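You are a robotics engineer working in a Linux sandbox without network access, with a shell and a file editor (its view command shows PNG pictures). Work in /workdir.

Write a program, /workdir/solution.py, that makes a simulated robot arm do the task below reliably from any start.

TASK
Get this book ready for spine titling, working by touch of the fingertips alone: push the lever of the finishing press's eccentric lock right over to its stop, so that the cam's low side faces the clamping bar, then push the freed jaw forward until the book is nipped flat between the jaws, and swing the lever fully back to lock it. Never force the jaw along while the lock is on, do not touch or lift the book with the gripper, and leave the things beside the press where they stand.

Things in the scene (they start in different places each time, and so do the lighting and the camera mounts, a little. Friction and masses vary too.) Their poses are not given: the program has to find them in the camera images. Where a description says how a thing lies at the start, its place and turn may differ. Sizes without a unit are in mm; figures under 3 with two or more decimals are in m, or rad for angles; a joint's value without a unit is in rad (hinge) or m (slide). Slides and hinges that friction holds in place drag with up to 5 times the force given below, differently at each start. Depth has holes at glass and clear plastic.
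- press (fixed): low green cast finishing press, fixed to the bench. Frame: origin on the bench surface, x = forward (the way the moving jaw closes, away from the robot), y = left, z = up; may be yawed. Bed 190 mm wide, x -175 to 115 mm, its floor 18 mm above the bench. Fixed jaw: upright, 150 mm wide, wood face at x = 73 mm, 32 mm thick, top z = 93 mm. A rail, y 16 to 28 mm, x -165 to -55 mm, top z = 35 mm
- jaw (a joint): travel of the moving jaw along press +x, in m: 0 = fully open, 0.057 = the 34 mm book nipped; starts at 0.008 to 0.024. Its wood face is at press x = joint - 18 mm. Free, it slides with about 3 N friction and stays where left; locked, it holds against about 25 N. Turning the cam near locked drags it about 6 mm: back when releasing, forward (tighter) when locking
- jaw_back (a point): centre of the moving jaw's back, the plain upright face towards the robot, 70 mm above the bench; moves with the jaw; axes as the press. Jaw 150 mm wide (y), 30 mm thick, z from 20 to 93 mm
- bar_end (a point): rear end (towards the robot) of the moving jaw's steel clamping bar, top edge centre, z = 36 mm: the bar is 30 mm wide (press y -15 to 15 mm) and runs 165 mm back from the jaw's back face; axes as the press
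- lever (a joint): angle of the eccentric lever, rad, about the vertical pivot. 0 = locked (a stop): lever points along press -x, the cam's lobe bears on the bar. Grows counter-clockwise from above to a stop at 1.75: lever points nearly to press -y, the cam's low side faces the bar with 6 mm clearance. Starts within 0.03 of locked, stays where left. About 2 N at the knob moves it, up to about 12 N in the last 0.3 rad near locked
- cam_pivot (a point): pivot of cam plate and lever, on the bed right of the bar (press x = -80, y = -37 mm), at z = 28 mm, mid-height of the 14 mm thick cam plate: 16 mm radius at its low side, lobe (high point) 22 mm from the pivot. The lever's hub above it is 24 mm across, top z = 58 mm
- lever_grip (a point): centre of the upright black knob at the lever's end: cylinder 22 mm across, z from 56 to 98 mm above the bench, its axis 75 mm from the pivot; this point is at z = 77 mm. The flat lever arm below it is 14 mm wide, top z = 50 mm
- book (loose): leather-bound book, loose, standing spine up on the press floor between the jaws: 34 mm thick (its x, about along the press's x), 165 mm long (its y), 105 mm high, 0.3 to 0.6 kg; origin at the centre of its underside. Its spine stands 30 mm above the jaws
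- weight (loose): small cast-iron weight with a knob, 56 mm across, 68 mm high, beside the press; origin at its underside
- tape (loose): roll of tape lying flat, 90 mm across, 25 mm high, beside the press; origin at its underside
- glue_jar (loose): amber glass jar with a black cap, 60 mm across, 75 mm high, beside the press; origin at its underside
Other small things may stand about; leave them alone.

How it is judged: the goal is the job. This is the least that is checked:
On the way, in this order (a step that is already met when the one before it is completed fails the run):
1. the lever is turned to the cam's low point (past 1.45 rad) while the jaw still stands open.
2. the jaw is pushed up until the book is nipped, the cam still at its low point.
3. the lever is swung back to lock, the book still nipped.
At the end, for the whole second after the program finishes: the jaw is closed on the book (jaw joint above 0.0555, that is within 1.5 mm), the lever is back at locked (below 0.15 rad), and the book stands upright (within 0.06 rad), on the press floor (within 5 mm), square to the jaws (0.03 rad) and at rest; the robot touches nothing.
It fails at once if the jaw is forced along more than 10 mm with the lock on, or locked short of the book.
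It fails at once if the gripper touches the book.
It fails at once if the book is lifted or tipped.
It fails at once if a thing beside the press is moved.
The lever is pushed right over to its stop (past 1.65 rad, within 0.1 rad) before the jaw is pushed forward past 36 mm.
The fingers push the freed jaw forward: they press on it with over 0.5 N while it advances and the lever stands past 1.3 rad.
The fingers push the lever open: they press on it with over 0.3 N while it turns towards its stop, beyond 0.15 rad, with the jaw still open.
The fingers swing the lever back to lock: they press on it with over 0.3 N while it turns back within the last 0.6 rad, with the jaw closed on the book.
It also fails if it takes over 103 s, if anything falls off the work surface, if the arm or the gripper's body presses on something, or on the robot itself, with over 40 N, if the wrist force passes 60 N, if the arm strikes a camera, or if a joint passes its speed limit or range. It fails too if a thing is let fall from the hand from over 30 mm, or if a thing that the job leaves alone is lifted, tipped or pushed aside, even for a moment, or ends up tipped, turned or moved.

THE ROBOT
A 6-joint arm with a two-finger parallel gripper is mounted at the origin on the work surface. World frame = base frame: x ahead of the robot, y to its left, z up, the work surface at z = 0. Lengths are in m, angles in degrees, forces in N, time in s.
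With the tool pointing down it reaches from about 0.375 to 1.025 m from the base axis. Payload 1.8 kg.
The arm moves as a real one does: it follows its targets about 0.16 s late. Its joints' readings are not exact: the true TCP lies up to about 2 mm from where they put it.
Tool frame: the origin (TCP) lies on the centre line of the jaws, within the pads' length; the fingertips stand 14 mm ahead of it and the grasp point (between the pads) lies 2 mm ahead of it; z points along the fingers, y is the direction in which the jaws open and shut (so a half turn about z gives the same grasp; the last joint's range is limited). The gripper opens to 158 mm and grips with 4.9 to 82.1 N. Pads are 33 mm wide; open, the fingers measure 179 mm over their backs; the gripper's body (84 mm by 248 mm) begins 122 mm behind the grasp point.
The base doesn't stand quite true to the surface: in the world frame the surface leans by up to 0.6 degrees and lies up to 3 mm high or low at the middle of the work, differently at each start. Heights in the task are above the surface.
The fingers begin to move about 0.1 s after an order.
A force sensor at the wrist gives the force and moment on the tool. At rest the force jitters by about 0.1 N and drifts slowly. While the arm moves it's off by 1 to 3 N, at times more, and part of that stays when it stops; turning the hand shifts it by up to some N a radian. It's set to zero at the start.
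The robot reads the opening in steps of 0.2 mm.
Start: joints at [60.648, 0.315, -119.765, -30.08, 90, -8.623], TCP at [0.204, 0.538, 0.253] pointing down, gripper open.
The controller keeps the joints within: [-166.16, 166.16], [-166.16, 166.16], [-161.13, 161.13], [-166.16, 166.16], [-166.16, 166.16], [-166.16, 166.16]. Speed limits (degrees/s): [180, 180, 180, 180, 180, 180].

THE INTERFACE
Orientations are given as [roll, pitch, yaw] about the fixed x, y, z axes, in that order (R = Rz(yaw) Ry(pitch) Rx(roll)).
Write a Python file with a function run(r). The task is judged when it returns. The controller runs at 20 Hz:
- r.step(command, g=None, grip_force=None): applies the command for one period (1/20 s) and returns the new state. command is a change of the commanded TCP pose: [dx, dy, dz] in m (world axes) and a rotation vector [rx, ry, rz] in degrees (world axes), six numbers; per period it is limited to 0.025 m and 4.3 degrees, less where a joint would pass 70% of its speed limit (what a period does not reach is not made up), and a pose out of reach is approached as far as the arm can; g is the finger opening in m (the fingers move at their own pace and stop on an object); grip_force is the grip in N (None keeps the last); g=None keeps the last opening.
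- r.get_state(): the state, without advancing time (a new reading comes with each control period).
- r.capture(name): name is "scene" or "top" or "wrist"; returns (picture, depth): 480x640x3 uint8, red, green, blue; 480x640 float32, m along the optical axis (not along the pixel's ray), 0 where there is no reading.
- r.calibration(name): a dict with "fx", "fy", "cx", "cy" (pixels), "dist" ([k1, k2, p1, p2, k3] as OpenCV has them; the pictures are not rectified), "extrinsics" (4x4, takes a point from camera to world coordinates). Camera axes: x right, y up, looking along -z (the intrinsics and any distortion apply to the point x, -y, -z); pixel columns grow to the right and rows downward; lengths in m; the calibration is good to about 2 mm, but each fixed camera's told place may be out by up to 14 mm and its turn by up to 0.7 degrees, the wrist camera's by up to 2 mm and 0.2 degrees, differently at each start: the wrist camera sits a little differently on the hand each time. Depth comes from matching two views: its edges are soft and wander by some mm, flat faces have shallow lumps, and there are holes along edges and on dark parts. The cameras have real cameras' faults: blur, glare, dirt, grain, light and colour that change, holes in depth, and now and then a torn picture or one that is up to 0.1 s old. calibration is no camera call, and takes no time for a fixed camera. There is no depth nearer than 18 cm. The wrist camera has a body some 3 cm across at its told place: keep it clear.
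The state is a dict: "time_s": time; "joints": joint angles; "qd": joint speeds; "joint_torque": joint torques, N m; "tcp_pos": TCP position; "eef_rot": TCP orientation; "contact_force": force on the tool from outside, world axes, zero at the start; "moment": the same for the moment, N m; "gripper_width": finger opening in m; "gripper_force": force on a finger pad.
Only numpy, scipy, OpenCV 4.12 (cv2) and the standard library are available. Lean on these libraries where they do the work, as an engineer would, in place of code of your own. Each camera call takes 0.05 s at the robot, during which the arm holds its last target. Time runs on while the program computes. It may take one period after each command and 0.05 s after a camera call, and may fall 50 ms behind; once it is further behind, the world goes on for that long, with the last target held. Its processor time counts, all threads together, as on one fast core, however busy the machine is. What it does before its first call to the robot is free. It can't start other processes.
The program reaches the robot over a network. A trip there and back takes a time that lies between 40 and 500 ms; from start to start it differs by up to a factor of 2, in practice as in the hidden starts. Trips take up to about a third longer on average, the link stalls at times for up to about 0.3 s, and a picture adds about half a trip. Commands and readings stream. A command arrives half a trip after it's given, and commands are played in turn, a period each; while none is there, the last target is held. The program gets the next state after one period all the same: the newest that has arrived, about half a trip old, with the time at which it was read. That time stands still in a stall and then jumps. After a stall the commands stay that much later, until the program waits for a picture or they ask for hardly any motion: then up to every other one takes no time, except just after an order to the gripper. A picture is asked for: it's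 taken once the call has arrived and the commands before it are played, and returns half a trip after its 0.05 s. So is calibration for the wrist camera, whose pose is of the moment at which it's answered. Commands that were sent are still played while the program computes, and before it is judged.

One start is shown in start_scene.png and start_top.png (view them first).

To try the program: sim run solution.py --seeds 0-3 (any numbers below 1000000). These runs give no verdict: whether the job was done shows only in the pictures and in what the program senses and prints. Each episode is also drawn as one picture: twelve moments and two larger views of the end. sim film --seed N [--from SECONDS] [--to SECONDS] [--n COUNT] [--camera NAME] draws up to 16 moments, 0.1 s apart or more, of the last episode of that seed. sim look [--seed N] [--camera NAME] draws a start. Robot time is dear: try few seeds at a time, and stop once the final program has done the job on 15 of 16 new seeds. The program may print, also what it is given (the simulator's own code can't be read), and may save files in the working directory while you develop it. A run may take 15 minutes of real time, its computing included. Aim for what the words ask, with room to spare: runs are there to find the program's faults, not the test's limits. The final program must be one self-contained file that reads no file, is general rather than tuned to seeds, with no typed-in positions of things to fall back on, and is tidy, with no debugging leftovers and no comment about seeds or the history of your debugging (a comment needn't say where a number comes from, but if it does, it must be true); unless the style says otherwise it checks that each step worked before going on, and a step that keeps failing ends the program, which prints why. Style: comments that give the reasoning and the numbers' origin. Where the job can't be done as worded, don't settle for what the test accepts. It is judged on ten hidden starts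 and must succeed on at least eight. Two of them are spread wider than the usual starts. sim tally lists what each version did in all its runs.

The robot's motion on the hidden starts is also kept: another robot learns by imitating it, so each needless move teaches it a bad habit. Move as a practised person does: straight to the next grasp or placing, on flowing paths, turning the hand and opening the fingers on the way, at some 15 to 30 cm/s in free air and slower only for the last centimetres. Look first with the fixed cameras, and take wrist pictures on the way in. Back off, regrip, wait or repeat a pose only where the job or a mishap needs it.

View /workdir/start_scene.png

View /workdir/start_top.png

```bash
cd /workdir; ls -la; sim --help; sim run --help; sim look --help; sim film --help; nproc; python3 -c "import scipy,cv2,numpy;print(scipy.__version__,cv2.__version__,numpy.__version__)"
```

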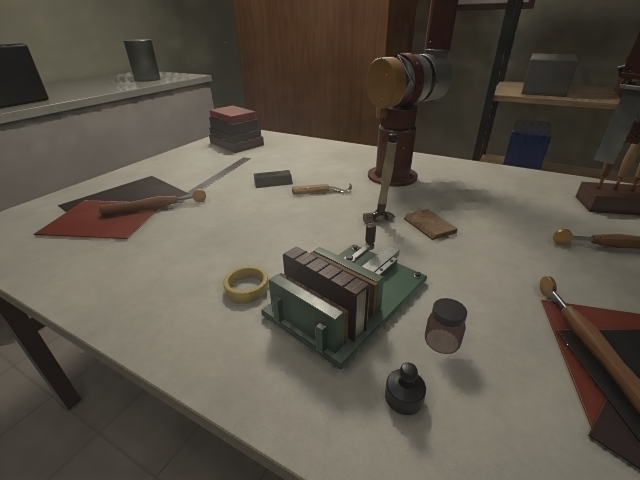

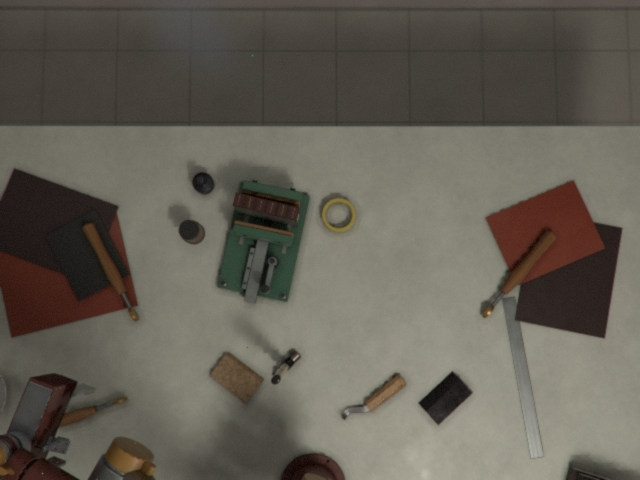

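```text
total 628
drwxr-xr-x  3 agent agent   4096 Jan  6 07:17 .
drwxr-xr-x 23 root  root    4096 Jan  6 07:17 ..
drwxr-xr-x  2 agent agent   4096 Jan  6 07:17 pics
-rw-r--r--  1 agent agent 280791 Jan  1  1970 start_scene.png
-rw-r--r--  1 agent agent 346966 Jan  1  1970 start_top.png
usage: sim [-h] {run,look,film,tally} ...

positional arguments:
  {run,look,film,tally}

options:
  -h, --help            show this help message and exit
usage: sim run [-h] [--seeds SEEDS] [--film] program

positional arguments:
  program

options:
  -h, --help     show this help message and exit
  --seeds SEEDS
  --film
usage: sim look [-h] [--seed SEED] [--camera CAMERA]

options:
  -h, --help       show this help message and exit
  --seed SEED
  --camera CAMERA
usage: sim film [-h] [--seed SEED] [--from START] [--to STOP] [--n N]
                [--camera CAMERA]

options:
  -h, --help       show this help message and exit
  --seed SEED
  --from START
  --to STOP
  --n N
  --camera CAMERA
4
1.16.1 4.12.0 2.3.5
```

```bash
cd /workdir; mkdir -p data; cat > grab.py <<'E'
import numpy as np, pickle, time, os
def run(r):
    d={}
    s=r.get_state(); print(s)
    for n in ("top","scene","wrist"):
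        d[n]=(r.capture(n), r.calibration(n)); print(n, r.get_state()['time_s'], d[n][1])
    d['s']=s
    k=len(os.listdir('/workdir/data'))
    pickle.dump(d,open('/workdir/data/g%d.pkl'%k,'wb'))
E
sim run grab.py --seeds 0-3; ls data pics
```

```text
seed 0: ran (2.23 s)
  peaks (forces smoothed over 0.04 s; joint_speed as a share of its limit): {'wrist_N': 2.53, 'joint_speed': 0.01}
  printed:
    {'time_s': 0.0, 'joints': array([  60.65193773,    0.579985  , -120.28703587,  -29.74559774,
             90.00514106,   -8.62351385]), 'qd': array([-0.23617618,  0.92943126, -1.8093013 ,  1.29112988, -0.41711108,
            0.00464651]), 'joint_torque': array([-1.38427656e-02, -2.47409492e+01,  2.38694272e+01, -5.29981288e+00,
           -6.62273142e-03,  3.67949397e-03]), 'tcp_pos': array([0.20021116, 0.53206393, 0.24362986]), 'eef_rot': array([-179.82674869,    1.10797291,   69.27707646]), 'contact_force': array([0., 0., 0.]), 'moment': array([-8.65814297e-05, -1.21822838e-03,  7.36919014e-04]), 'gripper_force': 0.0, 'gripper_width': 0.157878}
    top 0.1833 {'fx': 591.8666666666666, 'fy': 591.8666666666666, 'cx': 314.0333333333333, 'cy': 263.09999999999997, 'dist': array([0.0107, 0.    , 0.    , 0.    , 0.    ]), 'extrinsics': array([[-0.01303994,  0.9967002 , -0.08011661,  0.46586988],
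           [-0.9999025 , -0.01339803, -0.00393366, -0.00326276],
           [-0.00499408,  0.08005751,  0.99677774,  1.5745654 ],
           [ 0.        ,  0.        ,  0.        ,  1.        ]])}
    scene 0.4667 {'fx': 348.66666666666663, 'fy': 348.66666666666663, 'cx': 319.8333333333333, 'cy': 239.83333333333334, 'dist': array([0., 0., 0., 0., 0.]), 'extrinsics': array([[-0.53061369, -0.46361495,  0.70958459,  1.09712518],
           [ 0.84739842, -0.30902331,  0.43176442,  0.33726054],
           [ 0.01910574,  0.83040097,  0.55683858,  0.4891491 ],
           [ 0.        ,  0.        ,  0.        ,  1.        ]])}
    wrist 0.8667 {'fx': 422.9333333333333, 'fy': 422.9333333333333, 'cx': 319.09999999999997, 'cy': 233.36666666666667, 'dist': array([0.0232, 0.    , 0.    , 0.    , 0.    ]), 'extrinsics': array([[ 0.93498931,  0.3440779 ,  0.08605464,  0.20990384],
           [-0.35466669,  0.90877654,  0.21985617,  0.61265847],
           [-0.00255678, -0.23608388,  0.97172932,  0.45448451],
           [ 0.        ,  0.        ,  0.        ,  1.        ]])}
seed 1: ran (2.2 s)
  peaks (forces smoothed over 0.04 s; joint_speed as a share of its limit): {'wrist_N': 0.12, 'joint_speed': 0.0}
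  printed:
    {'time_s': 0.0, 'joints': array([  60.65379819,    0.31628024, -119.77697315,  -29.69870781,
             90.00523623,   -8.62297025]), 'qd': array([-0.16958059,  0.00581544,  0.01171286, -0.04666393, -0.16914289,
            0.07296128]), 'joint_torque': array([-2.21024059e-01, -3.79737537e+01,  3.10503125e+01, -5.51110575e+00,
           -5.49493405e-03,  8.20679063e-03]), 'tcp_pos': array([0.20242209, 0.53603455, 0.25105715]), 'eef_rot': array([-179.93566714,    0.38930063,   69.27696897]), 'contact_force': array([0., 0., 0.]), 'moment': array([0.01411996, 0.00941276, 0.00532056]), 'gripper_force': 0.0, 'gripper_width': 0.157878}
    top 0.1833 {'fx': 591.8666666666666, 'fy': 591.8666666666666, 'cx': 314.0333333333333, 'cy': 263.09999999999997, 'dist': array([0.0107, 0.    , 0.    , 0.    , 0.    ]), 'extrinsics': array([[-0.01992369,  0.99660117, -0.07993224,  0.45134285],
           [-0.99976878, -0.02050614, -0.00647244,  0.01996366],
           [-0.00808954,  0.07978481,  0.99677929,  1.58760339],
           [ 0.        ,  0.        ,  0.        ,  1.        ]])}
    scene 0.45 {'fx': 348.66666666666663, 'fy': 348.66666666666663, 'cx': 319.8333333333333, 'cy': 239.83333333333334, 'dist': array([0., 0., 0., 0., 0.]), 'extrinsics': array([[-0.49447645, -0.45342156,  0.74155373,  1.10689806],
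           [ 0.86908649, -0.27114904,  0.41372319,  0.32113917],
           [ 0.01348056,  0.8490507 ,  0.52813937,  0.43403457],
           [ 0.        ,  0.        ,  0.        ,  1.        ]])}
    wrist 0.8333 {'fx': 422.9333333333333, 'fy': 422.9333333333333, 'cx': 319.09999999999997, 'cy': 233.36666666666667, 'dist': array([0.0232, 0.    , 0.    , 0.    , 0.    ]), 'extrinsics': array([[ 9.35031027e-01,  3.45692639e-01,  7.88262520e-02,
             2.10912663e-01],
           [-3.54565747e-01,  9.11838686e-01,  2.06962176e-01,
             6.14575572e-01],
           [-3.31525150e-04, -2.21465145e-01,  9.75168231e-01,
             4.64171418e-01],
           [ 0.00000000e+00,  0.00000000e+00,  0.00000000e+00,
             1.00000000e+00]])}
seed 2: ran (1.97 s)
  peaks (forces smoothed over 0.04 s; joint_speed as a share of its limit): {'wrist_N': 2.53, 'joint_speed': 0.01}
  printed:
    {'time_s': 0.0, 'joints': array([  60.65110178,    0.58101074, -120.28648734,  -29.7432872 ,
             90.00421104,   -8.62295104]), 'qd': array([-0.30949416,  0.91772392, -1.65174913,  1.40103245, -0.26118285,
           -0.04490243]), 'joint_torque': array([ 3.64005378e-02, -2.48339622e+01,  2.38404769e+01, -5.29288433e+00,
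           -3.73160173e-03, -6.11207184e-03]), 'tcp_pos': array([0.20021908, 0.53205165, 0.2436173 ]), 'eef_rot': array([-179.82726093,    1.11087028,   69.27568613]), 'contact_force': array([0., 0., 0.]), 'moment': array([-0.00021676,  0.00205132,  0.00154689]), 'gripper_force': 0.0, 'gripper_width': 0.157878}
    top 0.1333 {'fx': 591.8666666666666, 'fy': 591.8666666666666, 'cx': 314.0333333333333, 'cy': 263.09999999999997, 'dist': array([0.0107, 0.    , 0.    , 0.    , 0.    ]), 'extrinsics': array([[ 0.01328218,  0.99577722, -0.09083669,  0.45382367],
           [-0.99985054,  0.01423196,  0.00981619,  0.02111812],
           [ 0.01106752,  0.09069273,  0.99581742,  1.60017689],
           [ 0.        ,  0.        ,  0.        ,  1.        ]])}
    scene 0.3333 {'fx': 348.66666666666663, 'fy': 348.66666666666663, 'cx': 319.8333333333333, 'cy': 239.83333333333334, 'dist': array([0., 0., 0., 0., 0.]), 'extrinsics': array([[-0.53669418, -0.46475061,  0.7042487 ,  1.11296279],
           [ 0.84371082, -0.28514649,  0.45480054,  0.34936254],
           [-0.01055479,  0.83827105,  0.54515158,  0.46528018],
           [ 0.        ,  0.        ,  0.        ,  1.        ]])}
    wrist 0.625 {'fx': 422.9333333333333, 'fy': 422.9333333333333, 'cx': 319.09999999999997, 'cy': 233.36666666666667, 'dist': array([0.0232, 0.    , 0.    , 0.    , 0.    ]), 'extrinsics': array([[ 0.93499119,  0.34409198,  0.08597782,  0.20990951],
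           [-0.35466183,  0.90881719,  0.21969594,  0.61268191],
           [-0.00254251, -0.23590682,  0.97177235,  0.45459483],
           [ 0.        ,  0.        ,  0.        ,  1.        ]])}
seed 3: ran (2.31 s)
  peaks (forces smoothed over 0.04 s; joint_speed as a share of its limit): {'wrist_N': 0.24, 'joint_speed': 0.0}
  printed:
    {'time_s': 0.0, 'joints': array([  60.64547081,    0.60491568, -119.78011857,  -29.70486389,
             90.00020235,   -8.62319629]), 'qd': array([-0.26504188,  0.04391993,  0.13567825,  0.08414661, -0.34562634,
           -0.0189228 ]), 'joint_torque': array([ 2.61906369e-01, -2.51059733e+01,  3.06341296e+01, -5.44539770e+00,
            1.93179196e-02, -9.43666564e-04]), 'tcp_pos': array([0.20238959, 0.53575662, 0.24819455]), 'eef_rot': array([-179.89781348,    0.67245085,   69.26926556]), 'contact_force': array([0., 0., 0.]), 'moment': array([-0.01111586,  0.00174105,  0.0084739 ]), 'gripper_force': 0.0, 'gripper_width': 0.157878}
    top 0.2 {'fx': 591.8666666666666, 'fy': 591.8666666666666, 'cx': 314.0333333333333, 'cy': 263.09999999999997, 'dist': array([0.0107, 0.    , 0.    , 0.    , 0.    ]), 'extrinsics': array([[ 0.02372308,  0.99715385, -0.07156399,  0.45287089],
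           [-0.99971191,  0.02340078, -0.00533888,  0.01132105],
           [-0.00364903,  0.07167003,  0.99742172,  1.59662046],
           [ 0.        ,  0.        ,  0.        ,  1.        ]])}
    scene 0.4917 {'fx': 348.66666666666663, 'fy': 348.66666666666663, 'cx': 319.8333333333333, 'cy': 239.83333333333334, 'dist': array([0., 0., 0., 0., 0.]), 'extrinsics': array([[-0.52488607, -0.47666713,  0.70518299,  1.11098366],
           [ 0.85108161, -0.28180491,  0.44299671,  0.3376059 ],
           [-0.01243794,  0.83269108,  0.5535981 ,  0.46836589],
           [ 0.        ,  0.        ,  0.        ,  1.        ]])}
    wrist 0.9333 {'fx': 422.9333333333333, 'fy': 422.9333333333333, 'cx': 319.09999999999997, 'cy': 233.36666666666667, 'dist': array([0.0232, 0.    , 0.    , 0.    , 0.    ]), 'extrinsics': array([[ 9.34971494e-01,  3.45312017e-01,  8.11659851e-02,
             2.11419272e-01],
           [-3.54721540e-01,  9.10786995e-01,  2.11281042e-01,
             6.15241038e-01],
           [-9.67040804e-04, -2.26333075e-01,  9.74049487e-01,
             4.60922207e-01],
           [ 0.00000000e+00,  0.00000000e+00,  0.00000000e+00,
             1.00000000e+00]])}
4 run
data:
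g0.pkl
g1.pkl
g2.pkl
g3.pkl

pics:
```

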